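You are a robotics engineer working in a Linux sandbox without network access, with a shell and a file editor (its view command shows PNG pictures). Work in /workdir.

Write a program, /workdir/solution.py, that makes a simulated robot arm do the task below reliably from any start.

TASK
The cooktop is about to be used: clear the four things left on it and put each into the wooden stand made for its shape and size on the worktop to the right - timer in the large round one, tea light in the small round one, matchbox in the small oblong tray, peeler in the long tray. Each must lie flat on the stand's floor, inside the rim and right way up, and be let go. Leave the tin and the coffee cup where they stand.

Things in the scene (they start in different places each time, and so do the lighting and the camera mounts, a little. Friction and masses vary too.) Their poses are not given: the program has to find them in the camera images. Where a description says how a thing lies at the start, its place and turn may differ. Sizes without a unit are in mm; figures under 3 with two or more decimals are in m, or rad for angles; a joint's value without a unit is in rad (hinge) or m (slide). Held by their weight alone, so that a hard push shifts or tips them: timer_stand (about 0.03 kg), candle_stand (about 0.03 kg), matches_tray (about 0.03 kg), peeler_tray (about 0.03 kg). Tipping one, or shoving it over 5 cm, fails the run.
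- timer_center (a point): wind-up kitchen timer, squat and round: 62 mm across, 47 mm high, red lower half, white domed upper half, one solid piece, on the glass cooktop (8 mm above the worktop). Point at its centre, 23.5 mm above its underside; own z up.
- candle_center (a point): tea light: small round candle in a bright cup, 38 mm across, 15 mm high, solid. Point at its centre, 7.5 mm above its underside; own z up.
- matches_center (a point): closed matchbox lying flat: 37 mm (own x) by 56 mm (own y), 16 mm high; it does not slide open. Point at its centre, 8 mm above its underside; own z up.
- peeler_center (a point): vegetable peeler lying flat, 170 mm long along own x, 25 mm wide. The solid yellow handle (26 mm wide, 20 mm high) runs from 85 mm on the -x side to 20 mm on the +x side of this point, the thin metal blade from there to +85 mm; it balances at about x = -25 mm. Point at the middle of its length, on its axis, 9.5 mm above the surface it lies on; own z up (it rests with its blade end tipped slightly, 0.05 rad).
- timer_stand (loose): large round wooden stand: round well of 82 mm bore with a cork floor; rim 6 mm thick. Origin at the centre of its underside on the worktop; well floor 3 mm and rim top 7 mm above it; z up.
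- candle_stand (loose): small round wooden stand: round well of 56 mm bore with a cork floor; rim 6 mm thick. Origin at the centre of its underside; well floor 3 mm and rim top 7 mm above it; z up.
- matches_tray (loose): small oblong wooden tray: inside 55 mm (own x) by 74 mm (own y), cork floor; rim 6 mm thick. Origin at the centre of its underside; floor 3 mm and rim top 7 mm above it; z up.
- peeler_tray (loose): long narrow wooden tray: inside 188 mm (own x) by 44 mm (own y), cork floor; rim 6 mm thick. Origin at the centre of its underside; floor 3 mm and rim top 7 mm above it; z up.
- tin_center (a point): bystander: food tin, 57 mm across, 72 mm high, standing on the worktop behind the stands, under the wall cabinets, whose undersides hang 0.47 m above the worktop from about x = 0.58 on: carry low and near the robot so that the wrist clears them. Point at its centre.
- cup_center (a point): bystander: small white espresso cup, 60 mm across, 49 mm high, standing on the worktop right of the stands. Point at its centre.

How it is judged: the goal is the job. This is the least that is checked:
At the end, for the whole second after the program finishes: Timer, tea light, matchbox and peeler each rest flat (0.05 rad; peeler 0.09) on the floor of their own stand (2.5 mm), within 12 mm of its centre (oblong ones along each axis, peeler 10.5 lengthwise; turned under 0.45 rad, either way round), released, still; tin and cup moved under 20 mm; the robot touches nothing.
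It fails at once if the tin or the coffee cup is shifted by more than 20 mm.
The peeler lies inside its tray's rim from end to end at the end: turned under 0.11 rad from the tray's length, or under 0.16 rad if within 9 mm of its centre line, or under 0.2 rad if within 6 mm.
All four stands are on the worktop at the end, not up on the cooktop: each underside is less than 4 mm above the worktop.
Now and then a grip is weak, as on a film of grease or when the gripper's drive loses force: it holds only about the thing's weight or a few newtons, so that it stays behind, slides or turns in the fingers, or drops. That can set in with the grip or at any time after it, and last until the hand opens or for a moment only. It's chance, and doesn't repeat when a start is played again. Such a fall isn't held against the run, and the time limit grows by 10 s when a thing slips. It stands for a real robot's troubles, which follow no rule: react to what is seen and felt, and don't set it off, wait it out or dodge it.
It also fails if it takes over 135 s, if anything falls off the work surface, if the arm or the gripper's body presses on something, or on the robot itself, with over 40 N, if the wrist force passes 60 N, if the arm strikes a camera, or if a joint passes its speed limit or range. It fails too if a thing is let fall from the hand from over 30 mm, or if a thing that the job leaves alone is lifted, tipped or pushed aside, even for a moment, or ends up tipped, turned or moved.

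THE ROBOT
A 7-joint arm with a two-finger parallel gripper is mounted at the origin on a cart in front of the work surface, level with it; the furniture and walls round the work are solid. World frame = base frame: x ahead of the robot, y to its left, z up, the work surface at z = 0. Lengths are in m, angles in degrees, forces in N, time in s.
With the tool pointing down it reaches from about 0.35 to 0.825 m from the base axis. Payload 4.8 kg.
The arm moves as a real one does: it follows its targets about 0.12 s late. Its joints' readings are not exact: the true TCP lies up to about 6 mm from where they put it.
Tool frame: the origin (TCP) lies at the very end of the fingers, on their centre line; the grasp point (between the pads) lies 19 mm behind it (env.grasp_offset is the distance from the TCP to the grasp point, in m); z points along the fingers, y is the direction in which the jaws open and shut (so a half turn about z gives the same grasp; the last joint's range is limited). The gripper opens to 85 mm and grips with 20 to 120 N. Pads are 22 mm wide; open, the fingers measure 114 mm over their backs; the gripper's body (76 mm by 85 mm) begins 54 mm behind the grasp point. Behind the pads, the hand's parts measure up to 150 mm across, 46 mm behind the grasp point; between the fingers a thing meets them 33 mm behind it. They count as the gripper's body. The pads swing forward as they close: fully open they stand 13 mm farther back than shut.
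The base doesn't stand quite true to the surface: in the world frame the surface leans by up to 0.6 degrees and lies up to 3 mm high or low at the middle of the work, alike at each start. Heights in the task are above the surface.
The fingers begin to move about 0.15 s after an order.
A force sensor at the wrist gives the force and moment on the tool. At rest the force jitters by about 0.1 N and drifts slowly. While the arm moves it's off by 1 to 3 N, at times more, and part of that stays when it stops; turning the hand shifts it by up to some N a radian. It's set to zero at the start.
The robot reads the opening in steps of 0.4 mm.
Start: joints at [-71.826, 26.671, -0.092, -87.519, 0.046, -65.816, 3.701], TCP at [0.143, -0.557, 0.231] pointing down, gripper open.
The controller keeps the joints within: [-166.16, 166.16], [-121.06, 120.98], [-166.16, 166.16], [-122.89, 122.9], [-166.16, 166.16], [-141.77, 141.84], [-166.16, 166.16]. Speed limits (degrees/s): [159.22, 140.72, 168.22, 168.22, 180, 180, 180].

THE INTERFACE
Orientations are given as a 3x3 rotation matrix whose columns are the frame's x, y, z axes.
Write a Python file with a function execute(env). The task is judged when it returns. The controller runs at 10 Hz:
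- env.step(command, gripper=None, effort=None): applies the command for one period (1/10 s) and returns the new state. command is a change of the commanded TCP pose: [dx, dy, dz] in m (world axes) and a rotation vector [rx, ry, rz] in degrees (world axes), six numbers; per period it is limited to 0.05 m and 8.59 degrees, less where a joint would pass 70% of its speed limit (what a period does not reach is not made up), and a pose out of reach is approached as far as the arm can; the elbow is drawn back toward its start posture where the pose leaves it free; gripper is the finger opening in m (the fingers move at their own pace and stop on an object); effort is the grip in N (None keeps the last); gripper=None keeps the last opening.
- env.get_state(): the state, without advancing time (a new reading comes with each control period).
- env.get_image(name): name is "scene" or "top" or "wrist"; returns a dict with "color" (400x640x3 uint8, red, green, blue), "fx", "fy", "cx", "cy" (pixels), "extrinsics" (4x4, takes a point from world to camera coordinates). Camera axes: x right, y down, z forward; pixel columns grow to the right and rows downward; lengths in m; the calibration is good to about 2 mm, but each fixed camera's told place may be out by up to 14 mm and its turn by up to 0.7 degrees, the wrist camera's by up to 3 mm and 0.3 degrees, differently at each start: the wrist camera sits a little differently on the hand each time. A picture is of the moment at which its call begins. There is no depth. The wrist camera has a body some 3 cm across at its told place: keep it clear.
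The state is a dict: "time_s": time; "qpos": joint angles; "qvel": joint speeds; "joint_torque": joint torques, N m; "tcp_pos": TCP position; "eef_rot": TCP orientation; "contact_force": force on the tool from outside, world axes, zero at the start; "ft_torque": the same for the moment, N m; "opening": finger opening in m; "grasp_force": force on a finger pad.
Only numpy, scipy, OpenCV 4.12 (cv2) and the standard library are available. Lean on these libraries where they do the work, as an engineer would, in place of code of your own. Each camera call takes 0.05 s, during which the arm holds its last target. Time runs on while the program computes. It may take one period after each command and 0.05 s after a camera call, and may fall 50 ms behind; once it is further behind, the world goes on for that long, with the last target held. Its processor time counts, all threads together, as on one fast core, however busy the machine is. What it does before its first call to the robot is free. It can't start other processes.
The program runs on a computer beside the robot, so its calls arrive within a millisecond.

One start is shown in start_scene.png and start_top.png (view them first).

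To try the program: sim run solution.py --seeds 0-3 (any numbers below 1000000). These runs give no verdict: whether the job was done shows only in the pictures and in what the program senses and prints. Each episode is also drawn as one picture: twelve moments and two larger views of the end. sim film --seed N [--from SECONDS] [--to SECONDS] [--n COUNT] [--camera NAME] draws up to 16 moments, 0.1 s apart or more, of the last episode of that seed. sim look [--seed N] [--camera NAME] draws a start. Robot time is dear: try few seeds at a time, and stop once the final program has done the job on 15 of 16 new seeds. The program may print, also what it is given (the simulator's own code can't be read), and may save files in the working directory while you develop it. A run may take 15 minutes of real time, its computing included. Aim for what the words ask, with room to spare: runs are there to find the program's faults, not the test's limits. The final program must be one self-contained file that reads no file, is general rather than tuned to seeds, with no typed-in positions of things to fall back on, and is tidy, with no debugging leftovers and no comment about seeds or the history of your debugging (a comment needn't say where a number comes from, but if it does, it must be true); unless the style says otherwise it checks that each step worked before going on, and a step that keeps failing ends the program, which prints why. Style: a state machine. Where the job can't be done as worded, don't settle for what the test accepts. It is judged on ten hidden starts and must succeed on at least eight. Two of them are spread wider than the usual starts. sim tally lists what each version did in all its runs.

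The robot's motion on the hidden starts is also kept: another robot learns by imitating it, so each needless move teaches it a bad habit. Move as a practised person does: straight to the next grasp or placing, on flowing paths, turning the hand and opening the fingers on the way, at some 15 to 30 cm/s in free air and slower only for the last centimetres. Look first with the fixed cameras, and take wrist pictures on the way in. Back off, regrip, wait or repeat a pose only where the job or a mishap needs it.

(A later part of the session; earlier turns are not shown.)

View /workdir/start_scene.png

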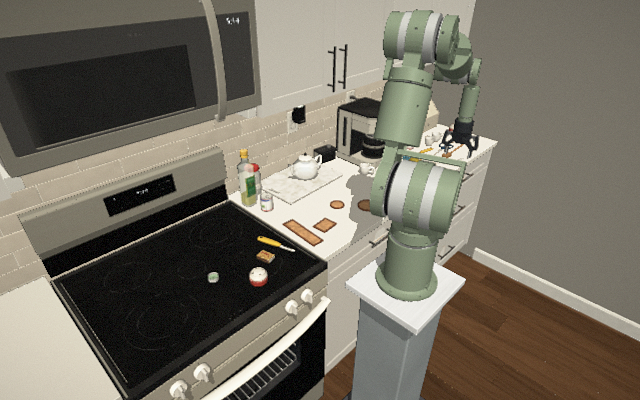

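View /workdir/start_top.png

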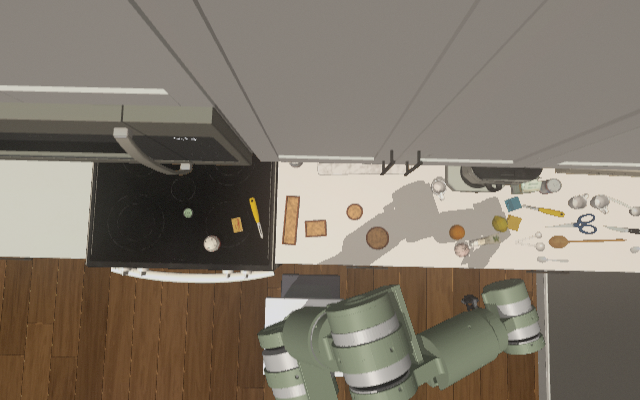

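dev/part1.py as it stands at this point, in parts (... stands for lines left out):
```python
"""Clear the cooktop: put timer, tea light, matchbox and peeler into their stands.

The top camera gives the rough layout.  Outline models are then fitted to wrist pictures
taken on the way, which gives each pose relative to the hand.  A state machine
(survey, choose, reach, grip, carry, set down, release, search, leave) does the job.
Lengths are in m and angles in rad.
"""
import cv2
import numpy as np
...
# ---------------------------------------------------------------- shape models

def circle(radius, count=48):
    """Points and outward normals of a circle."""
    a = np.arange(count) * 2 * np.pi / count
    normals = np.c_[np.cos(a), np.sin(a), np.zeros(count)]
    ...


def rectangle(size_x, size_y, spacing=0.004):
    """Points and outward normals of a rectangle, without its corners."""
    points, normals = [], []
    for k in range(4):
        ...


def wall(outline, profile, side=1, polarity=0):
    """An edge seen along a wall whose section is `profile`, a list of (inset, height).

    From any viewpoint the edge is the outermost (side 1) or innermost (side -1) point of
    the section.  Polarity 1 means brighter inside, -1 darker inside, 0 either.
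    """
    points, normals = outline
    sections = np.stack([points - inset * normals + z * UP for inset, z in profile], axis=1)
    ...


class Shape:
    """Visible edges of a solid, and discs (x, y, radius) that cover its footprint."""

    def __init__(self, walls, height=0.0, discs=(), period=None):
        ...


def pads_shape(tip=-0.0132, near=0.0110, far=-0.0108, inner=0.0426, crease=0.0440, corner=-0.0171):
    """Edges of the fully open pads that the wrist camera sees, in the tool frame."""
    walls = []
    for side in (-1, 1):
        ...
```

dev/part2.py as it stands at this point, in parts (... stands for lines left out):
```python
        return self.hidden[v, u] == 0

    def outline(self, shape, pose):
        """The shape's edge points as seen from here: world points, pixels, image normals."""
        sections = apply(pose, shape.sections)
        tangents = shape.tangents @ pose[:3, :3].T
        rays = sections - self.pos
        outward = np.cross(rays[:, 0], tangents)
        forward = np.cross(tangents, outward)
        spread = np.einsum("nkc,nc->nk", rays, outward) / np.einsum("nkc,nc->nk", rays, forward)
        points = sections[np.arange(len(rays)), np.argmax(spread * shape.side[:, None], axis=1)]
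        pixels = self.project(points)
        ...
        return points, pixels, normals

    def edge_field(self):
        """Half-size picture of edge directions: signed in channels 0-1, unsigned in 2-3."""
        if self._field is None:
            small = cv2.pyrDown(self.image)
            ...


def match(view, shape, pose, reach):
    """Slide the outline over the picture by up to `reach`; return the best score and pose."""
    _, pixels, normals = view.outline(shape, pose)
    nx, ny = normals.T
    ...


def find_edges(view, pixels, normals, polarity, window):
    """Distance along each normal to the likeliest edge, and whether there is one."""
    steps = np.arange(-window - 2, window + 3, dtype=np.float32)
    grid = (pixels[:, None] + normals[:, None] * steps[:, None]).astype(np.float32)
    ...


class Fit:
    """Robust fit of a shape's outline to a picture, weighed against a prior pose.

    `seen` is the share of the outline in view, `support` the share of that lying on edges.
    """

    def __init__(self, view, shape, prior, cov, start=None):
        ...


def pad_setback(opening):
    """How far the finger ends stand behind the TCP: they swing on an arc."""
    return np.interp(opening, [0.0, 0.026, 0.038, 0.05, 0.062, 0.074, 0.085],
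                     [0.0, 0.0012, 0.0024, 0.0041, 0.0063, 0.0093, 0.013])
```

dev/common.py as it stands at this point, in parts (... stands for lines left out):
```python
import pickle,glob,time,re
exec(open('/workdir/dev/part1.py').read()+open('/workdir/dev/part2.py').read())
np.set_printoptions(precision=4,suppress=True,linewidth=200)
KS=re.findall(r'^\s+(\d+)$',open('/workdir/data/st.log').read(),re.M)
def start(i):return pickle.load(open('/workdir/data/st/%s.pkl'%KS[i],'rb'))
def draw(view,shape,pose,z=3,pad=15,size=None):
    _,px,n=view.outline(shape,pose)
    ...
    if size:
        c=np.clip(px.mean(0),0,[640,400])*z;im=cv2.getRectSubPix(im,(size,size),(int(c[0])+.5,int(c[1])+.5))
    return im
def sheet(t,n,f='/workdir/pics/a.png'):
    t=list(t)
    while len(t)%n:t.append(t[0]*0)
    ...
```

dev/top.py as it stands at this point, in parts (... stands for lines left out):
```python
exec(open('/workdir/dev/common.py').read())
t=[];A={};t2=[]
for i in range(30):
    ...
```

```bash
cd /workdir; cat > solution.py <<'E'
"""Clear the cooktop: put timer, tea light, matchbox and peeler into their stands.

The top camera gives the rough layout.  Outline models are then fitted to wrist pictures
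taken on the way, which gives every pose relative to the hand.  The state machine in `Job`
(survey, choose, reach, grip, carry, set down, release, search, leave) does the work.
Lengths are in m and angles in rad.  A hand "spot" is (x, y, z, yaw), tool pointing down.
"""
import cv2
import numpy as np
from scipy import fft
from scipy.ndimage import gaussian_filter1d, maximum_filter1d
from scipy.spatial.transform import Rotation

cv2.setNumThreads(1)

PERIOD = 0.1
TIME_LIMIT = 128.0
UP = np.array([0.0, 0.0, 1.0])

COOKTOP_Z = 0.008
STAND_FLOOR = 0.003
STAND_RIM = 0.007
RIM_WIDTH = 0.006
BACK_ROW_X = 0.585      # behind this the worktop holds the tin and other tall things
FRONT_X = 0.34          # a load carried nearer than this could fall off the front edge
# Overhanging furniture: front x, right y, left y, underside z.
OVERHANGS = ((0.595, -2.0, 0.16, 0.470),      # wall cabinets
             (0.565, -0.32, -0.19, 0.485),    # their handles
             (0.550, 0.14, 2.0, 0.515))       # microwave with its handle

MAX_OPENING = 0.085
GRIP_FORCE = 20.0
WRIST_HEIGHT = 0.366    # wrist axis above the TCP
EASY_RADIUS = 0.43      # nearer to the base, the elbow has to swing out
MAX_TWIST = 2.6         # of the last joint

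SPEED = 0.29
ACCELERATION = 0.7
TURN_LEVER = 0.24       # a turn of 1 rad takes as long as this much travel
MIN_CLEARANCE = 0.009
CRUISE_CLEARANCE = 0.018
TOUCH_FORCE = 2.5
BUMP_FORCE = 9.0
MAX_TRIES = 5


class Failure(Exception):
    """The job cannot go on."""


class Mishap(Exception):
    """A step went wrong in a way that a fresh look and another try can mend."""


# ---------------------------------------------------------------- geometry

def wrap(angle, period=2 * np.pi):
    return (angle + period / 2) % period - period / 2


def turn(yaw):
    c, s = np.cos(yaw), np.sin(yaw)
    return np.array([[c, -s, 0.0], [s, c, 0.0], [0.0, 0.0, 1.0]])


def tool_down(yaw):
    return turn(yaw) * [1.0, -1.0, -1.0]


def heading(rot):
    return np.arctan2(rot[1, 0], rot[0, 0])


def bearing(point):
    return np.arctan2(point[..., 1], point[..., 0])


def pose_of(pos, rot):
    pose = np.eye(4)
    pose[:3, :3], pose[:3, 3] = rot, pos
    return pose


def apply(pose, points):
    return points @ pose[:3, :3].T + pose[:3, 3]


def tilt_of(pose):
    return np.arccos(np.clip(pose[2, 2], -1.0, 1.0))


def moved_by(pose, change):
    """Shift a pose by change[:3] and turn it about its origin by change[3:]."""
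    return pose_of(pose[:3, 3] + change[:3],
                   Rotation.from_rotvec(change[3:]).as_matrix() @ pose[:3, :3])


def difference(pose, other):
    return np.r_[pose[:3, 3] - other[:3, 3],
                 Rotation.from_matrix(pose[:3, :3] @ other[:3, :3].T).as_rotvec()]


def spread(sigmas, rot=np.eye(3)):
    """Pose covariance from six standard deviations along and about the axes of `rot`."""
    axes = np.kron(np.eye(2), rot)
    return axes @ np.diag(np.square(sigmas)) @ axes.T


def box(xs, ys, zs):
    return np.array([[x, y, z] for x in xs for y in ys for z in zs])


def swept(spots, points):
    """World xy of points fixed to the hand (z up), for each spot."""
    c, s = np.cos(spots[:, 3:]), np.sin(spots[:, 3:])
    return np.dstack([spots[:, :1] + c * points[:, 0] - s * points[:, 1],
                      spots[:, 1:2] + s * points[:, 0] + c * points[:, 1]])


# ---------------------------------------------------------------- shape models

def circle(radius, count=48):
    """Points and outward normals of a circle."""
    a = np.arange(count) * 2 * np.pi / count
    normals = np.c_[np.cos(a), np.sin(a), np.zeros(count)]
    return radius * normals, normals


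def rectangle(size_x, size_y, spacing=0.004):
    """Points and outward normals of a rectangle, without its corners."""
    points, normals = [], []
    for k in range(4):
        depth, length = (size_x, size_y) if k % 2 == 0 else (size_y, size_x)
        rot = turn(k * np.pi / 2)
        for t in np.linspace(0.003 - length / 2, length / 2 - 0.003, min(int(length / spacing), 26)):
            points.append(rot @ [depth / 2, t, 0.0])
            normals.append(rot[:, 0])
    return np.array(points), np.array(normals)


def wall(outline, profile, side=1, polarity=0):
    """An edge seen along a wall whose section is `profile`, a list of (inset, height).

    From any viewpoint the edge is the outermost (side 1) or innermost (side -1) point of
    the section.  Polarity 1 means brighter inside, -1 darker inside, 0 either.
    """
    points, normals = outline
    sections = np.stack([points - inset * normals + z * UP for inset, z in profile], axis=1)
    return sections, np.cross(UP, normals), side, polarity


class Shape:
    """Visible edges of a solid, and discs (x, y, radius) that cover its footprint."""

    def __init__(self, walls, height=0.0, discs=(), period=None):
        depth = max(w[0].shape[1] for w in walls)
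        self.sections = np.concatenate(
            [np.pad(w[0], ((0, 0), (0, depth - w[0].shape[1]), (0, 0)), "edge") for w in walls])
        self.tangents = np.concatenate([w[1] for w in walls])
        self.side = np.concatenate([np.full(len(w[1]), w[2]) for w in walls])
        self.polarity = np.concatenate([np.full(len(w[1]), w[3]) for w in walls])
        self.points = np.unique(self.sections.reshape(-1, 3), axis=0)
        self.height = height
        self.discs = np.array(discs)
        self.period = period    # turn after which it looks the same; None if round

    def lowest(self, pose):
        """Height of the lowest point of the underside."""
        return apply(pose, self.points * [1.0, 1.0, 0.0])[:, 2].min()


def oblong_discs(size_x, size_y):
    radius = min(size_x, size_y) / 4
    xs, ys = (np.linspace(radius - s / 2, s / 2 - radius, int(np.ceil(s / radius / 2)))
              for s in (size_x, size_y))
    return [(x, y, 1.25 * radius) for x in xs for y in ys]


def stand_shape(inside):
    outside = np.add(inside, 2 * RIM_WIDTH)
    if len(inside) == 1:
        inner, outer = circle(inside[0] / 2), circle(outside[0] / 2)
        discs, period = [(0, 0, outside[0] / 2)], None
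    else:
        inner, outer = rectangle(*inside), rectangle(*outside)
        discs, period = oblong_discs(*outside), np.pi
    glow = 0.0003    # bright surroundings make the dark rim look this much thinner on each side
    return Shape([wall(outer, [(glow, 0), (glow, STAND_RIM)], 1, -1),
                  wall(inner, [(-glow, STAND_FLOOR), (-glow, STAND_RIM)], -1, 1)],
                 STAND_RIM, discs, period)


def round_shape(radius, profile):
    return Shape([wall(circle(radius), profile)], profile[-1][1], [(0, 0, radius)])


def matchbox_shape():
    outline = rectangle(0.037, 0.056, 0.003)
    return Shape([wall(outline, [(0, 0.016)]), wall(outline, [(0, 0), (0, 0.016)])],
                 0.016, oblong_discs(0.037, 0.056), np.pi)


def peeler_shape(widths=(0.0110, 0.0122, 0.0124, 0.0120, 0.0111, 0.0091, 0.0070),
                 flat=0.9, blade=0.0069, butt=-0.085, neck=0.0198, tip=0.0855, sag=0.002):
    def axis(x):
        return 0.0095 - 0.05 * x

    walls = []
    for side in (-1, 1):
        x = np.linspace(-0.080, 0.018, 24)
        half = np.interp(x, (-0.082, -0.07, -0.05, -0.03, -0.01, 0.005, 0.018), widths)
        sections = np.stack([np.c_[x, side * half * np.cos(a), axis(x) + flat * half * np.sin(a)]
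                             for a in np.linspace(-1.2, 1.2, 9)], axis=1)
        normals = np.c_[-np.gradient(half, x), np.full_like(x, side), 0 * x]
        walls.append((sections, np.cross(UP, normals), 1, 0))
        x = np.linspace(0.026, 0.072, 10)
        edge = np.c_[x, np.full_like(x, side * blade), axis(x) - sag]
        walls.append(wall((edge, np.tile([0.0, side, 0.0], (len(x), 1))), [(0, 0)]))
    for x, half, count, profile in ((butt, 0.004, 6, [(0.002, -0.005), (0, 0), (0.002, 0.005)]),
                                    (neck, 0.004, 6, [(0, 0.004)]),
                                    (tip, 0.0005, 3, [(0, -sag)])):
        edge = np.c_[np.full(count, x), np.linspace(-half, half, count), np.full(count, axis(x))]
        walls.append(wall((edge, np.tile([np.sign(x), 0.0, 0.0], (count, 1))), profile))
    discs = [(x, 0, 0.014 if x < 0.02 else 0.010) for x in np.linspace(-0.073, 0.077, 11)]
    return Shape(walls, 0.023, discs, 2 * np.pi)


def pads_shape():
    """Edges of the fully open pads that the wrist camera sees, in the tool frame."""
    walls = []
    for side in (-1, 1):
        for start, end, count in (([0.011, 0.044, -0.022], [0.011, 0.044, -0.044], 14),
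                                  ([-0.0108, 0.0426, -0.019], [-0.0108, 0.0426, -0.030], 8),
                                  ([0.007, 0.0426, -0.0132], [-0.007, 0.0426, -0.0132], 12),
                                  ([0.011, 0.043, -0.0171], [0.011, 0.048, -0.0171], 8)):
            edge = np.linspace(start, end, count) * [1, side, 1]
            walls.append((edge[:, None], np.tile(edge[-1] - edge[0], (count, 1)), 1, 0))
    return Shape(walls)


def pad_setback(opening):
    """How far the finger ends stand behind the TCP: they swing on an arc."""
    return np.interp(opening, [0.0, 0.026, 0.038, 0.05, 0.062, 0.074, 0.085],
                     [0.0, 0.0012, 0.0024, 0.0041, 0.0063, 0.0093, 0.013])


def hand_discs(*openings):
    """Discs (x, y, radius, underside above the TCP) that cover the hand at these openings."""
    discs = [(0, 0, 0.045, 0.052)]
    for side in (-1, 1):
        discs.append((0, side * 0.053, 0.024, 0.055))
        for opening in openings:
            gap, tip = opening / 2, pad_setback(opening)
            discs += [(x, side * (gap + 0.007), 0.008, tip) for x in (-0.005, 0.005)]
            discs.append((0, side * (gap + 0.014), 0.016, tip + 0.026))
    return np.array(discs)


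def wrist_surface():
    """Points on top of the wrist and forearm: ahead, to the left and above the TCP."""
    points = [(0.05 * np.sin(a), left, 0.05 * np.cos(a))
              for a in np.linspace(0, np.pi / 2, 8) for left in (-0.015, 0.04, 0.1, 0.15)]
    back, top = np.array([-0.79, 0.0, 0.62]), np.array([0.62, 0.0, 0.79])
    points += [d * back + min(0.056, 0.04 + 0.2 * d) * (np.cos(a) * top + [0, np.sin(a), 0])
               + [0, 0.064, 0] for d in np.arange(0.02, 0.25, 0.015) for a in (-0.7, 0.0, 0.7)]
    return np.array(points) + WRIST_HEIGHT * UP


WRIST_SURFACE = wrist_surface()


# ---------------------------------------------------------------- outline fitting

class View:
    """A picture with its camera model, and a mask of what is hidden in it."""

    def __init__(self, shot, shift=np.zeros(3), zoom=1):
        self.color = cv2.resize(shot["color"], None, fx=zoom, fy=zoom)
        self.image = cv2.GaussianBlur(self.color.astype(np.float32), (3, 3), 0.6)
        self.focal = np.array([shot["fx"], shot["fy"]]) * zoom
        self.centre = (np.array([shot["cx"], shot["cy"]]) + 0.5) * zoom - 0.5
        camera = np.linalg.inv(shot["extrinsics"])
        self.rot, self.pos = camera[:3, :3], camera[:3, 3] + shift
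        self.hidden = np.ones(self.color.shape[:2], np.uint8)
        self.hidden[3:-3, 3:-3] = 0
        self._field = None

    def project(self, points):
        local = (points - self.pos) @ self.rot
        return local[..., :2] / np.maximum(local[..., 2:], 0.01) * self.focal + self.centre

    def on_plane(self, pixel, z):
        ray = self.rot @ np.append((pixel - self.centre) / self.focal, 1.0)
        return self.pos + ray * (z - self.pos[2]) / ray[2]

    def silhouette(self, points):
        return cv2.convexHull(np.round(self.project(points)).astype(np.int32))

    def hide(self, points):
        hull = self.silhouette(points)
        cv2.fillConvexPoly(self.hidden, hull, 1)
        cv2.polylines(self.hidden, [hull], True, 1, 5)

    def hide_hand(self, hand, opening):
        tip = -pad_setback(opening)
        for side in (-1, 1):
            gap = side * opening / 2
            pad = box((-0.011, 0.011), (gap, gap + side * 0.009), (tip, tip - 0.038))
            back = box((-0.008, 0.008), (gap, gap + side * 0.013), (tip - 0.015,))
            knuckle = box((-0.014, 0.014), (gap, gap + side * 0.026), (tip - 0.046,))
            links = np.r_[box((-0.019, 0.019), (side * 0.008, side * 0.072), (-0.085,)),
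                          box((-0.014, 0.014), (gap + side * 0.04,), (tip - 0.05,))]
            for part in (pad, np.r_[back, knuckle], np.r_[knuckle, links]):
                self.hide(apply(hand, part))

    def shows(self, pixels):
        rows, cols = self.hidden.shape
        u, v = np.clip(np.round(pixels), 0, [cols - 1, rows - 1]).astype(int).T
        return self.hidden[v, u] == 0

    def outline(self, shape, pose):
        """The shape's edge points as seen from here: world points, pixels, image normals."""
        sections = apply(pose, shape.sections)
        tangents = shape.tangents @ pose[:3, :3].T
        rays = sections - self.pos
        outward = np.cross(rays[:, 0], tangents)
        forward = np.cross(tangents, outward)
        angles = np.einsum("nkc,nc->nk", rays, outward) / np.einsum("nkc,nc->nk", rays, forward)
        points = sections[np.arange(len(rays)), np.argmax(angles * shape.side[:, None], axis=1)]
        pixels = self.project(points)
        along = self.project(points + 1e-3 * tangents) - pixels
        return points, pixels, along[:, ::-1] * [-1, 1] / np.linalg.norm(along, axis=1)[:, None]

    def share_seen(self, shape, pose):
        return self.shows(self.outline(shape, pose)[1]).mean()

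    def edge_field(self):
        """Half-size picture of edge directions: signed in channels 0-1, unsigned in 2-3."""
        if self._field is None:
            small = cv2.pyrDown(self.image)
            gx, gy = (cv2.Sobel(small, cv2.CV_32F, dx, 1 - dx, scale=0.25) for dx in (1, 0))
            mean = np.full((1, 3), 1 / 3, np.float32)
            level = cv2.transform(small, mean) + 30
            sx, sy = cv2.transform(gx, mean) / level, cv2.transform(gy, mean) / level
            cos2 = cv2.transform(gx * gx - gy * gy, mean) / level ** 2
            sin2 = cv2.transform(2 * gx * gy, mean) / level ** 2
            shown = 1 - self.hidden[::2, ::2]
            signed = shown / (cv2.magnitude(sx, sy) + 0.1)
            unsigned = shown / (cv2.magnitude(cos2, sin2) + 0.02)
            self._field = cv2.merge([sx * signed, sy * signed, cos2 * unsigned, sin2 * unsigned])
        return self._field


def slide(view, shape, pose, reach):
    """Slide the outline over the picture by up to `reach`; return the best score and pose."""
    _, pixels, normals = view.outline(shape, pose)
    nx, ny = normals.T
    free = shape.polarity == 0
    weights = np.c_[-shape.polarity * nx, -shape.polarity * ny,
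                    free * (nx * nx - ny * ny), free * 2 * nx * ny].astype(np.float32)
    anchor = pose[:3, 3] + shape.height / 2 * UP
    n = int(reach * view.focal[0] / np.linalg.norm(anchor - view.pos) / 2) + 1
    field = view.edge_field()
    rows, cols = field.shape[:2]
    total = np.zeros((2 * n + 1, 2 * n + 1), np.float32)
    for (u, v), weight in zip((np.round(pixels / 2).astype(int) - n).tolist(), weights):
        u0, v0, u1, v1 = max(u, 0), max(v, 0), min(u + 2 * n + 1, cols), min(v + 2 * n + 1, rows)
        if u0 < u1 and v0 < v1:
            total[v0 - v:v1 - v, u0 - u:u1 - u] += cv2.transform(field[v0:v1, u0:u1], weight[None])
    offsets = np.arange(-n, n + 1)
    total *= 1 - 0.1 * (offsets[:, None] ** 2 + offsets ** 2) / n ** 2
    _, best, _, corner = cv2.minMaxLoc(total)
    pixel = view.project(anchor) + 2 * (np.array(corner) - n)
    shift = view.on_plane(pixel, anchor[2]) - anchor
    return best / len(pixels), pose_of(pose[:3, 3] + shift, pose[:3, :3])


def best_slides(view, shape, poses, reach, count=1):
    ranked = sorted((slide(view, shape, pose, reach) for pose in poses), key=lambda r: -r[0])
    return [pose for _, pose in ranked[:count]]


def find_edges(view, pixels, normals, polarity, window):
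    """Distance along each normal to the likeliest edge, and whether there is one."""
    steps = np.arange(-window - 2, window + 3, dtype=np.float32)
    grid = (pixels[:, None] + normals[:, None] * steps[:, None]).astype(np.float32)
    samples = cv2.remap(view.image, grid, None, cv2.INTER_LINEAR, borderMode=cv2.BORDER_REPLICATE)
    change = samples[:, 2:] - samples[:, :-2]
    strength = np.linalg.norm(change, axis=2)
    strength[change.sum(axis=2) * polarity[:, None] > 0] = 0
    before, here, after = strength[:, :-2], strength[:, 1:-1], strength[:, 2:]
    contrast = here / (samples[:, 2:-2].mean(axis=2) + 30)
    peaks = (here >= before) & (here > after) & (contrast > 0.12)
    merit = peaks * np.minimum(contrast, 0.6) * np.exp(-(steps[2:-2] / window) ** 2)
    index = np.arange(len(pixels)), np.argmax(merit, axis=1)
    bend = np.maximum(2 * here[index] - before[index] - after[index], 1e-6)
    gaps = steps[2:-2][index[1]] + 0.5 * (after[index] - before[index]) / bend
    return np.where(peaks[index], gaps, 0.0), peaks[index]


class Fit:
    """Robust fit of a shape's outline to a picture, weighed against a prior pose.

    `seen` is the share of the outline in view, `support` the share of that lying on edges.
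    """

    def __init__(self, view, shape, prior, cov, start=None):
        self.pose, self.cov = prior if start is None else start, cov
        self.seen = self.support = 0.0
        prior_info = np.linalg.inv(cov)
        for window in (7, 5, 4, 3, 2):
            points, pixels, normals = view.outline(shape, self.pose)
            shown = view.shows(pixels)
            if shown.sum() < 12:
                return
            points, pixels, normals = points[shown], pixels[shown], normals[shown]
            gaps, found = find_edges(view, pixels, normals, shape.polarity[shown], window)
            nudged = view.project(points[:, None] + 1e-5 * np.eye(3)) - pixels[:, None]
            slopes = np.einsum("nkc,nc->nk", nudged, normals) / 1e-5
            jacobian = np.c_[slopes, np.cross(points - self.pose[:3, 3], slopes)]
            pull = prior_info @ difference(prior, self.pose)
            change = np.zeros(6)
            for _ in range(3):
                errors = gaps - jacobian @ change
                weights = found / (1 + (errors / (0.6 * window)) ** 2) ** 2 * 50 / len(shown)
                info = jacobian.T @ (weights[:, None] * jacobian) + prior_info
                change = np.linalg.solve(info, jacobian.T @ (weights * gaps) + pull)
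            self.pose = moved_by(self.pose, change)
        self.cov = np.linalg.inv(info)
        self.seen = shown.mean()
        self.support = np.mean(found & (np.abs(gaps - jacobian @ change) < 1.5))


# ---------------------------------------------------------------- what is on the surface

class Item:
    """A rigid object, with its pose (origin at the centre of its underside) as far as known."""

    def __init__(self, name, shape, colour=None, patch=None):
        self.name, self.shape = name, shape
        self.colour, self.patch = colour, patch and Patch(patch)
        self.pose = self.cov = self.top_pos = None
        self.seen_from = None    # hand position of the last wrist picture that showed it

    def discs(self):
        """Footprint discs in the world: x, y, radius, top."""
        local = self.shape.discs
        tops = apply(self.pose, np.c_[local[:, :2], np.full(len(local), self.shape.height)])
        return np.c_[tops[:, :2], local[:, 2], tops[:, 2] + local[:, 2] * np.sin(tilt_of(self.pose))]

    def unsettle(self, distance, angle=0.0):
        self.cov = self.cov + spread([distance, distance, distance / 4, 0, 0, angle])

    def track(self, view, hand_pos):
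        """Refine the pose from a wrist picture; say whether it was found there."""
        if view.share_seen(self.shape, self.pose) < (0.55 if self.seen_from is None else 0.25):
            return False
        cov = self.cov
        if self.seen_from is not None:    # the joint readings' error changes as the arm moves
            drift = 0.0003 + 0.012 * np.linalg.norm(hand_pos - self.seen_from)
            cov = cov + spread([drift, drift, drift, 0, 0, drift])
        sigma, start = np.sqrt(max(cov[0, 0], cov[1, 1])), self.pose
        if sigma > 0.002:
            turns = (-0.06, 0.0, 0.06) if self.shape.period and cov[5, 5] > 0.03 ** 2 else (0.0,)
            poses = [moved_by(self.pose, np.r_[np.zeros(5), a]) for a in turns]
            start, = best_slides(view, self.shape, poses, min(3 * sigma, 0.045))
        fit = Fit(view, self.shape, self.pose, cov, start)
        if fit.support < 0.7 or fit.seen < (0.55 if self.seen_from is None else 0.25):
            return False
        self.pose, self.cov, self.seen_from = fit.pose, fit.cov, hand_pos
        return True


class Thing(Item):
    """One of the things to move, with its stand and the ways to grasp it.

    A grasp is (hand yaw in the thing's frame, place along its x axis, width, extra cost).
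    `slack` is the room it has in its stand to each side.
    """

    def __init__(self, name, shape, colour, patch, inside, slack, tip_height, grasps):
        super().__init__(name, shape, colour, patch)
        self.stand = Item(name + " stand", stand_shape(inside), "cork",
                          tuple(np.add(inside, 2 * RIM_WIDTH)))
        self.slack, self.tip_height, self.grasps = slack, tip_height, grasps
        self.done = False
        self.tries = 0

    def in_stand(self):
        """Whether it lies level and inside the rim, and so on the stand's floor."""
        local = np.linalg.inv(self.stand.pose) @ self.pose
        if tilt_of(local) > 0.12:
            return False
        if self.shape.period is None:
            return np.hypot(*local[:2, 3]) < self.slack
        room = np.abs(self.shape.points[:, :2]).max(axis=0) + self.slack
        return bool(np.all(np.abs(apply(local, self.shape.points)[:, :2]) < room))


def make_things():
    def any_way(width):
        return [(a, 0.0, width, 0.0) for a in np.radians(np.arange(-180, 180, 10))]

    timer_profile = [(0.0019, 0), (0.0002, 0.006), (0, 0.022), (0.0011, 0.034), (0.0063, 0.042),
                     (0.018, 0.047)]
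    return [
        Thing("peeler", peeler_shape(), "warm", (0.102, 0.021), (0.188, 0.044), 0.009, 0.006,
              [(a, x, 0.025, 30 * abs(x + 0.025) + 0.5 * (a == 0))
               for a in (0, np.pi) for x in (-0.025, -0.04, -0.01, -0.055)]),
        Thing("matchbox", matchbox_shape(), "warm", (0.037, 0.056), (0.055, 0.074), 0.009, 0.0065,
              [(a, 0.0, 0.037, 0.0) for a in (-np.pi / 2, np.pi / 2)]
              + [(a, 0.0, 0.056, 0.6) for a in (0, np.pi)]),
        Thing("tea light", round_shape(0.0189, [(0, 0), (0, 0.015)]), "green", (0.034,), (0.056,),
              0.009, 0.0065, any_way(0.038)),
        Thing("timer", round_shape(0.031, timer_profile), "pale", (0.060,), (0.082,),
              0.010, 0.013, any_way(0.062))]


# ---------------------------------------------------------------- survey from the top camera

CELL = 0.004
MAP_X, MAP_Y = np.meshgrid(0.24 + CELL * np.arange(120), -0.62 + CELL * np.arange(360),
                           indexing="ij")


class Patch:
    """Matched filters for a disc (one size) or a rectangle (two) on the map, at every yaw."""

    def __init__(self, size):
        self.size = size
        self.yaws = np.radians(np.arange(0, 180, 6)) if len(size) == 2 else np.zeros(1)
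        x, y = np.meshgrid(*(fft.fftfreq(n) * n * CELL for n in MAP_X.shape), indexing="ij")
        distance = np.array([self.distance(x, y, yaw) for yaw in self.yaws])
        inside, ring = distance < -0.001, (distance > 0.002) & (distance < 0.010)
        kernels = inside / inside.sum((1, 2), keepdims=True) - ring / ring.sum((1, 2), keepdims=True)
        self.spectra = fft.rfft2(kernels.astype(np.float32))

    def distance(self, x, y, yaw):
        """Distance from the patch's edge, negative inside."""
        if len(self.size) == 1:
            return np.hypot(x, y) - self.size[0] / 2
        c, s = np.cos(yaw), np.sin(yaw)
        return np.maximum(np.abs(c * x + s * y) - self.size[0] / 2,
                          np.abs(c * y - s * x) - self.size[1] / 2)

    def scores(self, mask):
        return fft.irfft2(self.spectra * fft.rfft2(mask.astype(np.float32)))


def largest_region(mask):
    """Convex hull of the largest broad region of a mask."""
    broad = cv2.morphologyEx(np.uint8(mask), cv2.MORPH_OPEN, np.ones((5, 5), np.uint8))
    contours = cv2.findContours(broad, cv2.RETR_EXTERNAL, cv2.CHAIN_APPROX_SIMPLE)[0]
    if not contours:
        raise Failure("the top camera does not show the cooktop and the worktop")
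    hull = cv2.convexHull(max(contours, key=cv2.contourArea))
    return cv2.fillConvexPoly(np.zeros_like(broad), hull, 1) > 0


def stands_out(values, least):
    """Cells that reach `least` and half of the level nearby, which glare and shade change."""
    nearby = cv2.dilate(cv2.blur(values, (5, 5)), np.ones((11, 11), np.uint8))
    return values > np.maximum(least, nearby / 2)


def colour_masks(view):
    """Redraw the top picture as a map; return masks by colour and the cooktop's right edge."""
    pixels = view.project(np.dstack([MAP_X, MAP_Y, np.full_like(MAP_X, 0.015)]))
    rgb = cv2.remap(view.image, pixels.astype(np.float32), None, cv2.INTER_LINEAR)
    grey = rgb.mean(axis=2)
    white = np.median(rgb[(MAP_Y < 0) & (grey >= np.percentile(grey[MAP_Y < 0], 60))], axis=0)
    red, green, blue = np.moveaxis(rgb / white, 2, 0)
    warmth = (red - blue) / (red + blue + 0.1)
    cooktop = largest_region((green < 0.33) & (warmth < 0.2) & (MAP_Y > 0))
    rows = cooktop.any(axis=1)
    border = np.median(MAP_Y[0, np.argmax(cooktop[rows], axis=1)])
    worktop = largest_region((green > 0.4) & (warmth < 0.12) & (MAP_Y < border))
    warm = stands_out(warmth * (red > 0.2) * (cooktop | worktop), 0.07)
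    masks = {"cork": warm & worktop, "warm": warm & cooktop,
             "pale": stands_out(blue * cooktop, 0.28) & (warmth < 0.15),
             "green": stands_out((green - np.maximum(red, blue)) * cooktop, 0.015)}
    return masks, border


def claim_patches(items, masks):
    """Give each item its best patch, the surest first; return each one's centre and yaw."""
    scores = {item: item.patch.scores(masks[item.colour]) for item in items}
    best = {item: s.max(axis=0) for item, s in scores.items()}
    found = {}
    while best:
        item = max(best, key=lambda i: best[i].max())
        score = best.pop(item)
        cell = np.unravel_index(np.argmax(score), score.shape)
        if score[cell] < 0.35:
            raise Failure(f"the top camera does not show the {item.name}")
        xy, yaw = np.array([MAP_X[cell], MAP_Y[cell]]), item.patch.yaws[
            np.argmax(scores[item][:, cell[0], cell[1]])]
        found[item] = xy, yaw
        taken = item.patch.distance(MAP_X - xy[0], MAP_Y - xy[1], yaw) < 0.008
        for other in best.values():
            other[taken] = 0
    return found


def blade_side(view, handle, yaw):
    """The yaw, of the two along the handle, in which the bright narrow blade points."""
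    def brightness(direction):
        strips = box(np.linspace(0.06, 0.10, 9), np.arange(-6, 7) * 0.004, (0.0,)).reshape(9, 13, 3)
        pixels = view.project(apply(pose_of(handle, turn(direction)), strips)).astype(np.float32)
        across = cv2.remap(view.image, pixels, None, cv2.INTER_LINEAR)[..., 2]
        ridge = across[:, 3:-3] - np.maximum(across[:, :-6], across[:, 6:])
        return np.median(ridge.max(axis=1))

    return max((yaw, yaw + np.pi), key=brightness)


class Scene:
    """Everything known about the work surface."""

    HANDLE_CENTRE = np.array([-0.034, 0.0, 0.0])

    def __init__(self):
        self.things = make_things()
        self.stands = [thing.stand for thing in self.things]
        self.cup = Item("cup", round_shape(0.030, [(0.003, 0.03), (0, 0.049)]))
        self.top_border = self.border = None
        self.level = 0.0    # the worktop's height as the arm's readings have it

    def survey(self, shot):
        view = View(shot)
        masks, self.top_border = colour_masks(view)
        for item, (xy, yaw) in claim_patches(self.things + self.stands, masks).items():
            pos = np.r_[xy, COOKTOP_Z * (item in self.things)]
            if item.shape.period == 2 * np.pi:
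                yaw = blade_side(view, pos + 0.008 * UP, yaw)
                pos -= turn(yaw) @ self.HANDLE_CENTRE
            item.pose, item.top_pos = pose_of(pos, turn(yaw)), pos
            item.cov = spread([0.014, 0.014, 0.005, 0.006, 0.006, 0.05])
        self.find_cup(View(shot, zoom=2))
        self.border = self.top_border

    def find_cup(self, view):
        """The cup is the clearest ring of its size on the right part of the worktop."""
        for stand in self.stands:
            view.hide(apply(stand.pose, stand.shape.points))
        region = pose_of([0.52, -0.42, 0.0], np.eye(3))
        self.cup.pose = slide(view, self.cup.shape, region, 0.11)[1]
        self.cup.top_pos = self.cup.pose[:3, 3].copy()

    def carry_over_corrections(self):
        """Apply the top camera's error, known from what the wrist has seen, to the rest."""
        seen = [item for item in self.stands + self.things
                if item.seen_from is not None and item.top_pos is not None]
        if not seen:
            return
        places = np.array([item.top_pos for item in seen])
        errors = np.array([item.pose[:3, 3] for item in seen]) - places
        for item in self.stands + self.things + [self.cup]:
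            if item.seen_from is None:
                weights = (np.linalg.norm(places - item.top_pos, axis=1) + 0.05) ** -2
                item.pose[:3, 3] = item.top_pos + np.average(errors, axis=0, weights=weights)
                item.cov = spread([0.008, 0.008, 0.005, 0.006, 0.006, 0.05])
        self.border = self.top_border + errors[:, 1].mean()
        self.level = errors[:, 2].mean()

    def floor(self, y):
        return self.level + np.where(y > self.border - 0.02, COOKTOP_Z + 0.002, 0.0)

    def obstacles(self, ignore=None, stands=True):
        items = [t for t in self.things if t is not ignore] + (self.stands if stands else [])
        cup = self.cup.discs() + [0, 0, 0.02, 0]    # with its handle
        return np.concatenate([item.discs() for item in items] + [cup])

    def ceiling(self, spots):
        """Highest TCP height at which the wrist clears the furniture, for each spot."""
        arm = np.c_[spots[:, :3], bearing(spots) - 0.07]
        x, y = np.moveaxis(swept(arm, WRIST_SURFACE), 2, 0)
        limit = np.full(len(spots), 1.0)
        for front, right, left, underside in OVERHANGS:
            below = (x > front) & (y > right) & (y < left)
            limit = np.minimum(limit, np.where(below, underside - WRIST_SURFACE[:, 2], 1).min(axis=1))
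        return limit + self.level - 0.005

    def back_row_depth(self, spots, discs):
        """How far the low parts of the hand or its load reach among the tall things."""
        low = discs[discs[:, 3] < 0.05]
        x, y = np.moveaxis(swept(spots, low), 2, 0)
        depth = np.minimum(x + low[:, 2] - BACK_ROW_X, self.border - 0.01 - y + low[:, 2])
        return np.maximum(depth.max(axis=1), 0.0)


# ---------------------------------------------------------------- motion

def gaps_between(spots, discs, obstacles):
    """Sideways gap between each disc of the hand and each obstacle, for each spot."""
    xy = swept(spots, discs)[:, :, None] - obstacles[:, :2]
    return np.hypot(xy[..., 0], xy[..., 1]) - discs[:, 2, None] - obstacles[:, 2]


def side_clearance(spots, discs, obstacles):
    """Least sideways gap at each spot to obstacles that reach up to the hand's parts."""
    level = obstacles[:, 3] + 0.004 > spots[:, 2, None, None] + discs[:, 3, None]
    return np.where(level, gaps_between(spots, discs, obstacles), 1.0).min(axis=(1, 2))


def crowding(clearance):
    return 60 * np.maximum(0.014 - clearance, 0) + 600 * np.maximum(0.004 - clearance, 0)


def twist(spot):
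    """Angle of the last joint at a spot, near enough."""
    return bearing(spot) - spot[..., 3]


class Route:
    """A flowing path: lift, cross at the lowest safe height, and come straight down."""

    STEPS = 60
    CORNER = 0.05

    def __init__(self, scene, start, goal, discs, obstacles, loaded):
        self.scene, self.discs, self.obstacles, self.loaded = scene, discs, obstacles, loaded
        self.start, self.goal = start, goal
        self.u = (1 - np.cos(np.linspace(0, np.pi, self.STEPS))) / 2
        self.length = max(np.linalg.norm(goal[:2] - start[:2]), 1e-4)
        bows = self.length * np.array([0, 0.05, -0.05, 0.1, -0.1, 0.15, -0.15, 0.2, -0.2, 0.28, -0.28])
        self.cost, self.crossing = min(map(self.candidate, bows), key=lambda c: c[0])

    def candidate(self, bow):
        u, chord = self.u, self.goal - self.start
        spots = self.start + u[:, None] * chord
        spots[:, :2] += np.outer(4 * u * (1 - u) * bow / self.length, [-chord[1], chord[0]])
        turned = np.clip(u / 0.9, 0, 1)
        spots[:, 3] = self.start[3] + chord[3] * (turned + turned ** 2 * (3 - 2 * turned)) / 2
        near = gaps_between(spots, self.discs, self.obstacles) < 0.013
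        tops = np.where(near, self.obstacles[:, 3], -1.0).max(axis=2)
        tops = np.maximum(tops, self.scene.floor(swept(spots, self.discs)[..., 1]))
        touching = (tops - self.discs[:, 3]).max(axis=1)
        ceiling = self.scene.ceiling(spots)
        spots[:, 2] = self.heights(touching, ceiling)

        radius = np.hypot(spots[:, 0], spots[:, 1])
        inward = np.maximum(min(EASY_RADIUS, radius[0], radius[-1]) - radius, 0)
        squeeze = np.maximum(touching + MIN_CLEARANCE - spots[:, 2], 0)
        cost = (np.linalg.norm(np.diff(spots[:, :3], axis=0), axis=1).sum() + 6 * inward.max()
                + 100 * squeeze.mean() + 30 * self.scene.back_row_depth(spots, self.discs).mean())
        if self.loaded:
            cost += 2 * spots[:, 2].mean() + 10 * np.maximum(FRONT_X - spots[:, 0], 0).mean()
        else:
            cost += 10 * np.maximum(self.glide() - spots[:, 2], 0).mean()
        return cost, spots

    def glide(self):
        """An empty hand comes down evenly from a high start."""
        return self.start[2] + self.u * (self.goal[2] + 0.05 - self.start[2]) * (self.start[2] > 0.1)

    def heights(self, touching, ceiling):
        """Height along the crossing, given where it would touch below and above."""
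        def envelope(values, slope):
            return (values - slope * np.abs(along[:, None] - along)).max(axis=1)

        along = self.u * self.length
        wanted = touching + CRUISE_CLEARANCE
        if not self.loaded:    # higher up, the wrist camera sees more
            wanted = np.maximum(np.maximum(wanted, self.scene.level + 0.06), self.glide())
        z = gaussian_filter1d(maximum_filter1d(envelope(wanted, 0.3), 5), 2, mode="nearest")
        limit = -gaussian_filter1d(maximum_filter1d(envelope(-ceiling, 0.5), 3), 1.5, mode="nearest")
        z = np.minimum(z, limit)
        corner = min(self.CORNER, self.length / 2)
        for distance, end in ((along, self.start), (self.length - along, self.goal)):
            inside = distance <= corner
            clear = np.minimum(max(end[2], touching[inside].max() + MIN_CLEARANCE), z[inside])
            z[inside] = clear + (z[inside] - clear) * np.sqrt(1 - (1 - distance[inside] / corner) ** 2)
        return z

    def timed(self, end_speed=0.0):
        """One spot per period, and the indices at which the crossing begins and ends."""
        lift = np.linspace(self.start, self.crossing[0], 12)[:-1]
        descent = np.linspace(self.crossing[-1], self.goal, 12)[1:]
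        spots = np.concatenate([lift, self.crossing, descent])
        moves = np.diff(spots * [1, 1, 1, TURN_LEVER], axis=0)
        travel = np.linalg.norm(moves[:, :3], axis=1)
        lengths = np.maximum(np.maximum(travel, np.abs(moves[:, 3])), 1e-7)
        along = np.r_[0, np.cumsum(lengths)]
        even = np.linspace(0, along[-1], 200)
        path = np.column_stack([np.interp(even, along, column) for column in spots.T])
        smooth = gaussian_filter1d(path[:, :3], 0.005 / even[1], axis=0, mode="nearest")
        bend = np.linalg.norm(np.gradient(np.gradient(smooth, even, axis=0), even, axis=0), axis=1)
        limit = np.minimum(np.minimum(SPEED, np.sqrt(1.0 / (bend + 1e-6))),
                           0.035 + 3.5 * (even[-1] - even))
        limit[0], limit[-1] = 0.0, end_speed
        speed = np.sqrt((limit ** 2 + 2 * ACCELERATION * np.abs(even[:, None] - even)).min(axis=1))
        times = np.r_[0, np.cumsum(2 * even[1] / (speed[1:] + speed[:-1]))]
        ticks = np.linspace(0, times[-1], int(np.ceil(times[-1] / PERIOD)) + 1)[1:]
        reached = np.interp(ticks, times, even)
        begin, end = np.searchsorted(reached, along[[len(lift), -len(descent) - 1]])
        return (np.column_stack([np.interp(reached, even, column) for column in path.T]),
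                begin, min(end, len(ticks) - 1))


class Arm:
    """Keeps the commanded spot and turns spots into the controller's steps."""

    def __init__(self, env):
        self.env = env
        self.state = env.get_state()
        self.rot = self.state["eef_rot"]
        self.spot = np.r_[self.state["tcp_pos"], heading(self.rot)]
        self.velocity = np.zeros(4)
        self.opening = MAX_OPENING
        self.camera_shift = np.zeros(3)

    def step(self, spot=None):
        spot = self.spot if spot is None else spot
        rot = tool_down(spot[3])
        command = np.r_[spot[:3] - self.spot[:3],
                        Rotation.from_matrix(rot @ self.rot.T).as_rotvec(degrees=True)]
        self.state = self.env.step(command, self.opening, GRIP_FORCE)
        self.velocity, self.spot, self.rot = spot - self.spot, spot.copy(), rot
        if self.state["time_s"] > TIME_LIMIT:
            raise Failure("the time is up")

    def brake(self):
        for share in (0.6, 0.4):
            self.step(self.spot + share * self.velocity)

    def rise_to(self, z, speed=0.1):
        start, count = self.spot, int(abs(z - self.spot[2]) / speed / PERIOD) + 2
        for u in (1 - np.cos(np.linspace(0, np.pi, count + 1)[1:])) / 2:
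            self.step(start + [0, 0, u * (z - start[2]), 0])

    def resync(self):
        """At rest, forget whatever part of the commands the controller has not carried out."""
        if np.linalg.norm(self.state["tcp_pos"] - self.spot[:3]) > 0.004:
            self.spot[:3] = self.state["tcp_pos"]
        lag = wrap(heading(self.state["eef_rot"]) - self.spot[3])
        if abs(lag) > 0.03:
            self.spot[3] += lag
            self.rot = self.state["eef_rot"]

    @property
    def hand(self):
        return pose_of(self.state["tcp_pos"], self.state["eef_rot"])

    @property
    def push(self):
        return self.state["contact_force"][2]

    def calibrate_camera(self):
        """Find how the wrist camera really sits from where it sees the open pads."""
        hand, pads = self.hand, pads_shape()
        view = View(self.env.get_image("wrist"))
        fit = Fit(view, pads, hand, spread([0.003] * 3 + [1e-4] * 3), slide(view, pads, hand, 0.005)[1])
        if fit.support > 0.75:
            self.camera_shift = hand[:3, :3].T @ (hand[:3, 3] - fit.pose[:3, 3])
        view.pos = view.pos + hand[:3, :3] @ self.camera_shift
        view.hide_hand(hand, self.state["opening"])
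        return view

    def picture(self):
        self.state = self.env.get_state()
        view = View(self.env.get_image("wrist"), self.state["eef_rot"] @ self.camera_shift)
        view.hide_hand(self.hand, self.state["opening"])
        return view


# ---------------------------------------------------------------- the job

class Job:
    """The state machine.  Each state does its step, checks it and returns the next state."""

    def __init__(self, env):
        self.env = env
        self.scene = Scene()
        self.arm = Arm(env)
        self.thing = None           # the thing being dealt with
        self.grasp = None           # (relative yaw, place along it, width, approach opening)
        self.held = None            # its pose in the tool frame while it is in the hand
        self.held_width = None
        self.last_held_at = None

    def run(self):
        state = self.survey
        while state is not None:
            try:
                state = state()
            except Mishap as mishap:
                print(f"{self.arm.state['time_s']:.1f} s, {self.thing.name}: {mishap}")
                self.thing.tries += 1
                if self.thing.tries >= MAX_TRIES:
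                    raise Failure(f"{self.thing.name}, {MAX_TRIES} tries: {mishap}") from None
                state = self.search

    # ---- states

    def survey(self):
        self.scene.survey(self.env.get_image("top"))
        self.look(view=self.arm.calibrate_camera())
        return self.choose

    def choose(self):
        """Pick the next thing and its grasp; the tall timer goes last if it can."""
        left = [thing for thing in self.scene.things if not thing.done]
        if not left:
            return self.leave
        options = []
        for thing in left:
            cost, grasp = self.best_grasp(thing)
            cost += 10 * np.linalg.norm(thing.pose[:2, 3] - self.arm.spot[:2])
            options.append((cost + 6.0 * (thing.shape.height > 0.03), thing, grasp))
        _, self.thing, self.grasp = min(options, key=lambda option: option[0])
        return self.reach

    def reach(self):
        opening = self.grasp[3]
        yaw = self.within_range(self.grasp_spot(self.thing, self.grasp))[3]

        def goal():
            spot = self.grasp_spot(self.thing, self.grasp)
            return np.r_[spot[:3], yaw + wrap(spot[3] - yaw)]

        if not self.travel(goal, self.thing, hand_discs(opening, self.arm.opening), opening):
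            raise Mishap("the fingers met something on the way down")
        return self.grip

    def grip(self):
        arm, thing, (relative_yaw, _, width, _) = self.arm, self.thing, self.grasp
        arm.opening = 0.0
        for _ in range(12):
            before = arm.state["opening"]
            arm.step()
            if arm.state["opening"] < width - 0.006:
                break
            if arm.state["grasp_force"] > 0.5 and before - arm.state["opening"] < 0.001:
                break
        arm.resync()
        thing.top_pos = None
        if abs(arm.state["opening"] - width) > 0.005:
            raise Mishap(f"the fingers closed to {arm.state['opening'] * 1000:.0f} mm")
        self.held_width = arm.state["opening"]
        view, hand = arm.picture(), arm.hand
        held = np.linalg.inv(hand) @ thing.pose
        held[1, 3] = 0.0
        if thing.shape.period:
            held[:3, :3] = turn(wrap(relative_yaw - heading(held))) @ held[:3, :3]
        sigmas = [0.002, 0.001, 0.0005, 0.01, 0.01, 0.02]
        fit = Fit(view, thing.shape, hand @ held, spread(sigmas, hand[:3, :3]))
        self.held = np.linalg.inv(hand) @ fit.pose if fit.support > 0.6 else held
        self.last_held_at = hand @ self.held
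        return self.carry

    def carry(self):
        yaw = self.best_placing(self.thing, self.held, self.held_width, self.arm.spot)[1]
        discs = np.r_[hand_discs(self.held_width), self.load_discs(self.thing, self.held)]

        def goal():
            return self.placing_spot(self.thing, self.held, yaw) + [0, 0, 0.002, 0]

        touched = not self.travel(goal, self.thing.stand, discs, 0.0, end_speed=0.012)
        return self.release if touched else self.set_down

    def set_down(self):
        """Creep down until the stand takes the thing's weight."""
        arm, unloaded = self.arm, self.arm.push
        for _ in range(9):
            arm.step(arm.spot - [0, 0, 0.0008, 0])
            if arm.push - unloaded > TOUCH_FORCE or self.lost():
                break
        return self.release

    def release(self):
        arm, thing = self.arm, self.thing
        arm.opening = min(self.held_width + 0.016, MAX_OPENING)
        arm.step(np.r_[arm.spot[:2], max(arm.spot[2], arm.state["tcp_pos"][2] - 0.0007), arm.spot[3]])
        thing.pose, self.held = arm.hand @ self.held, None
        for _ in range(8):
            arm.step()
            if arm.state["opening"] > arm.opening - 0.003:
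                break
        arm.resync()
        thing.pose = pose_of(np.r_[thing.pose[:2, 3], thing.stand.pose[2, 3] + STAND_FLOOR],
                             turn(heading(thing.pose)))
        thing.cov = spread([0.003, 0.003, 0.002, 0.04, 0.04, 0.025])
        thing.seen_from = arm.state["tcp_pos"]
        if not self.look(thing):
            raise Mishap("it is not where it was let go")
        thing.done = thing.in_stand()
        if not thing.done:
            raise Mishap("it does not lie inside its stand's rim")
        return self.choose

    def search(self):
        """After a mishap: open the hand, find the thing again and see where it lies."""
        arm, thing = self.arm, self.thing
        if self.held is not None:
            thing.pose, self.held = self.last_held_at, None
        thing.top_pos = None
        arm.opening = max(arm.opening, self.grasp[3])
        arm.brake()
        hint = thing.pose[:3, 3].copy()
        for sideways, height in ((None, 0.04), (0.0, 0.10), (-0.10, 0.12), (0.10, 0.12)):
            self.move_to_look(hint, sideways, height)
            view = arm.picture()
            if self.find_again(view, hint):
                for item in self.scene.things + self.scene.stands:
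                    if item is not thing and np.linalg.norm(item.pose[:2, 3] - thing.pose[:2, 3]) < 0.15:
                        item.unsettle(0.005, 0.04)
                self.look(thing.stand, view)
                thing.done = thing.in_stand()
                return self.choose
        raise Failure(f"the {thing.name} is not to be found lying right way up")

    def leave(self):
        ceiling = self.scene.ceiling(self.arm.spot[None])[0]
        self.arm.rise_to(max(min(self.scene.level + 0.075, ceiling), self.arm.spot[2]))
        print(f"{self.arm.state['time_s']:.1f} s: all four things are in their stands")

    # ---- planning

    def within_range(self, spot, start=None):
        """The spot with the yaw, of those a full turn apart, that is nearest and in range."""
        start = self.arm.spot if start is None else start
        spot = spot.copy()
        spot[..., 3] = bearing(spot) - wrap(twist(spot))
        return spot

    def turning_cost(self, start, spots):
        angle = np.abs(twist(spots))
        turning = (np.abs(twist(spots) - twist(start)) + np.abs(spots[..., 3] - start[..., 3])) / 2
        return turning + 0.25 * angle + 100 * np.maximum(angle - MAX_TWIST, 0)

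    def grasp_spot(self, thing, grasp):
        relative_yaw, along, width, opening = grasp
        pos = apply(thing.pose, np.array([along, 0.0, thing.tip_height]))
        spot = np.r_[pos, relative_yaw + (heading(thing.pose) if thing.shape.period else 0.0)]
        if thing.tries:    # where it fell, a rim or the cooktop's edge may lie under the fingers
            fingers = hand_discs(opening, width)
            fingers = fingers[fingers[:, 3] < 0.02]
            rims = np.concatenate([stand.discs() for stand in self.scene.stands])
            under = (gaps_between(spot[None], fingers, rims) < 0.003).any(axis=(0, 1))
            floor = self.scene.floor(swept(spot[None], fingers)[..., 1]).max()
            spot[2] = max(spot[2], floor + 0.001, *(rims[under, 3] + 0.002))
        spot[2] -= pad_setback(width)
        return spot

    def best_grasp(self, thing):
        obstacles = self.scene.obstacles(thing, stands=False)
        options = []
        for relative_yaw, along, width, extra in thing.grasps:
            for gap, tightness in ((0.011, 0.0), (0.007, 0.5)):
                grasp = relative_yaw, along, width, min(width + 2 * gap, MAX_OPENING)
                spot = self.within_range(self.grasp_spot(thing, grasp))
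                discs = hand_discs(grasp[3], width)
                crowded = crowding(side_clearance(spot[None], discs, obstacles)[0])
                cost = extra + tightness + crowded + self.turning_cost(self.arm.spot, spot)
                options.append((cost, grasp, spot))
                if not crowded:
                    break
        ranked = []
        for cost, grasp, spot in sorted(options, key=lambda option: option[0])[:4]:
            held = np.linalg.inv(pose_of(spot[:3], tool_down(spot[3]))) @ thing.pose
            ranked.append((cost + self.best_placing(thing, held, grasp[2], spot)[0], grasp))
        return min(ranked, key=lambda option: option[0])

    def placing_spot(self, thing, held, yaw):
        """Where the hand has the thing touch its stand's floor, centred and lined up."""
        stand = thing.stand.pose
        if thing.shape.period:
            yaw += wrap(heading(stand) - heading(tool_down(yaw) @ held[:3, :3]), np.pi)
        load = pose_of(np.zeros(3), tool_down(yaw)) @ held
        return np.r_[stand[:2, 3] - load[:2, 3],
                     stand[2, 3] + STAND_FLOOR - thing.shape.lowest(load), yaw]

    def best_placing(self, thing, held, width, start):
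        turns = (0, np.pi) if thing.shape.period else np.radians(np.arange(-90, 90, 10))
        spots = self.within_range(np.array([self.placing_spot(thing, held, start[3] + a)
                                            for a in turns]))
        discs = hand_discs(min(width + 0.016, MAX_OPENING))
        costs = (self.turning_cost(start, spots) + 30 * self.scene.back_row_depth(spots, discs)
                 + crowding(side_clearance(spots, discs, self.scene.obstacles(thing, stands=False))))
        return costs.min(), spots[np.argmin(costs), 3]

    @staticmethod
    def load_discs(thing, held):
        load = pose_of(np.zeros(3), tool_down(0.0)) @ held
        discs = thing.shape.discs
        centres = apply(load, np.c_[discs[:, :2], np.zeros(len(discs))])
        return np.c_[centres[:, :2], discs[:, 2], centres[:, 2] - discs[:, 2] * np.sin(tilt_of(load))]

    # ---- moving and watching

    def travel(self, goal, target, discs, opening, end_speed=0.0):
        """Follow a route to `goal()`, which shifts as wrist pictures of `target` come in.

        Returns False if the hand is stopped by a touch on the way down.
        """
        arm, loaded = self.arm, self.held is not None
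        planned = goal()
        obstacles = self.scene.obstacles(self.thing if loaded else None)
        spots, begin, end = Route(self.scene, arm.spot, planned, discs, obstacles, loaded).timed(end_speed)
        offset, limit = np.zeros(4), np.array([0.008, 0.008, 0.004, 0.04])
        index = since_picture = waited = 0
        unloaded = arm.push
        while index < len(spots):
            if index >= begin:
                arm.opening = opening
                offset += np.clip(0.7 * (goal() - planned - offset), -limit, limit)
            arm.step(spots[index] + offset)
            if self.lost():
                raise Mishap("it slipped from the fingers")
            if index < end:
                unloaded = arm.push
            elif arm.push - unloaded > BUMP_FORCE:
                arm.step(np.r_[arm.spot[:2], arm.state["tcp_pos"][2], arm.spot[3]])
                return False
            since_picture += 1
            near = np.linalg.norm(spots[index, :2] - planned[:2]) < 0.09
            if begin <= index <= end + 1 and since_picture >= (2 if near else 5) or waited:
                self.look(target)
                since_picture = 0
            if index == max(end - 1, 0) and not self.ready(target, goal() - planned - offset):
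                waited += 1
                if waited < 8:
                    target.unsettle(0.002, 0.01)
                    continue
                if target is self.thing:
                    raise Mishap("the wrist camera does not show it")
                raise Failure(f"the wrist camera does not show the {target.name}")
            index, waited = index + 1, 0
        return True

    def ready(self, target, shortfall):
        """Whether the target has been seen from close by and the hand is lined up with it."""
        return (target.seen_from is not None
                and np.linalg.norm(target.seen_from[:2] - self.arm.spot[:2]) < 0.1
                and np.linalg.norm(shortfall[:2]) < 0.004)

    def lost(self):
        if self.held is None:
            return False
        if self.arm.state["opening"] < self.held_width - 0.005:
            return True
        if self.arm.state["grasp_force"] > 0.2:
            self.last_held_at = self.arm.hand @ self.held
        return False

    def look(self, target=None, view=None):
        """Update from a wrist picture the load, the target and whatever is still unsure."""
        view = view or self.arm.picture()
        scene, hand_pos = self.scene, self.arm.state["tcp_pos"]
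        if self.held is not None:
            self.watch_load(view)
        found = False
        for group in (scene.things, scene.stands):
            for item in group:
                if item is self.thing and self.held is not None:
                    continue
                unsure = item.seen_from is None or np.trace(item.cov[:2, :2]) > 0.003 ** 2
                if item is target or unsure or (item is self.thing.stand if self.thing else False) and target is self.thing:
                    found |= item.track(view, hand_pos) and item is target
            if group is scene.things:
                for thing in scene.things:
                    view.hide(apply(thing.pose, thing.shape.points))
        scene.carry_over_corrections()
        return found

    def watch_load(self, view):
        """Follow the thing if it slides or turns between the pads."""
        thing, hand = self.thing, self.arm.hand
        expected = hand @ self.held
        cov = spread([0.004, 0.0007, 0.004, 0.01, 0.1, 0.02], hand[:3, :3])
        fit = Fit(view, thing.shape, expected, cov)
        change = difference(fit.pose, expected)
        if fit.support > 0.7 and (np.linalg.norm(change[:3]) > 0.0025 or np.linalg.norm(change[3:]) > 0.07):
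            self.held = np.linalg.inv(hand) @ fit.pose
        thing.pose = hand @ self.held

    def move_to_look(self, hint, sideways, height):
        pass

    def find_again(self, view, hint):
        return False


def execute(env):
    try:
        Job(env).run()
    except Failure as failure:
        print(f"Stopped: {failure}")
E
cat > dev/common.py <<'E'
import pickle,glob,time,re
exec(open('/workdir/solution.py').read())
np.set_printoptions(precision=4,suppress=True,linewidth=200)
KS=re.findall(r'^\s+(\d+)$',open('/workdir/data/st.log').read(),re.M)
def start(i):return pickle.load(open('/workdir/data/st/%s.pkl'%KS[i],'rb'))
def dots(im,view,shape,pose,z,col=(255,0,255),r=20):
    _,px,n=view.outline(shape,pose)
    for p,q,s in zip(px,n,view.shows(px)):
        if np.abs(p).max()<3000:cv2.circle(im,tuple(((p+.5)*z*16-8).astype(int).tolist()),r,col if s else (255,255,0),-1,cv2.LINE_AA,4)
    return px
def draw(view,shape,pose,z=3,size=None):
    im=cv2.resize(view.color[...,::-1],None,fx=z,fy=z,interpolation=cv2.INTER_CUBIC);px=dots(im,view,shape,pose,z)
    if size:
        c=np.clip(px.mean(0),0,[640,400])*z;im=cv2.getRectSubPix(im,(size,size),(int(c[0])+.5,int(c[1])+.5))
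    return im
def sheet(t,n,f='/workdir/pics/a.png'):
    t=list(t)
    while len(t)%n:t.append(t[0]*0)
    cv2.imwrite(f,np.vstack([np.hstack(t[i:i+n]) for i in range(0,len(t),n)]))
E
cat > dev/top.py <<'E'
exec(open('/workdir/dev/common.py').read())
t=[]
for i in range(30):
    d=start(i);S=Scene();t0=time.time();S.survey(d['top']);dt=time.time()-t0;v=View(d['top'])
    m,b=colour_masks(v)
    im=cv2.resize(v.color[...,::-1],None,fx=3,fy=3,interpolation=cv2.INTER_CUBIC)
    for it in S.things+S.stands+[S.cup]:dots(im,v,it.shape,it.pose,3,(255,0,0),28)
    print(i,round(dt,2),round(b,3),S.cup.pose[:2,3],[round(float(it.patch.scores(m[it.colour]).max()),2) for it in S.things+S.stands])
    t.append(cv2.resize(im[440:840,450:1450],None,fx=.5,fy=.5,interpolation=cv2.INTER_AREA))
sheet(t,4)
E
python3 dev/top.py
```

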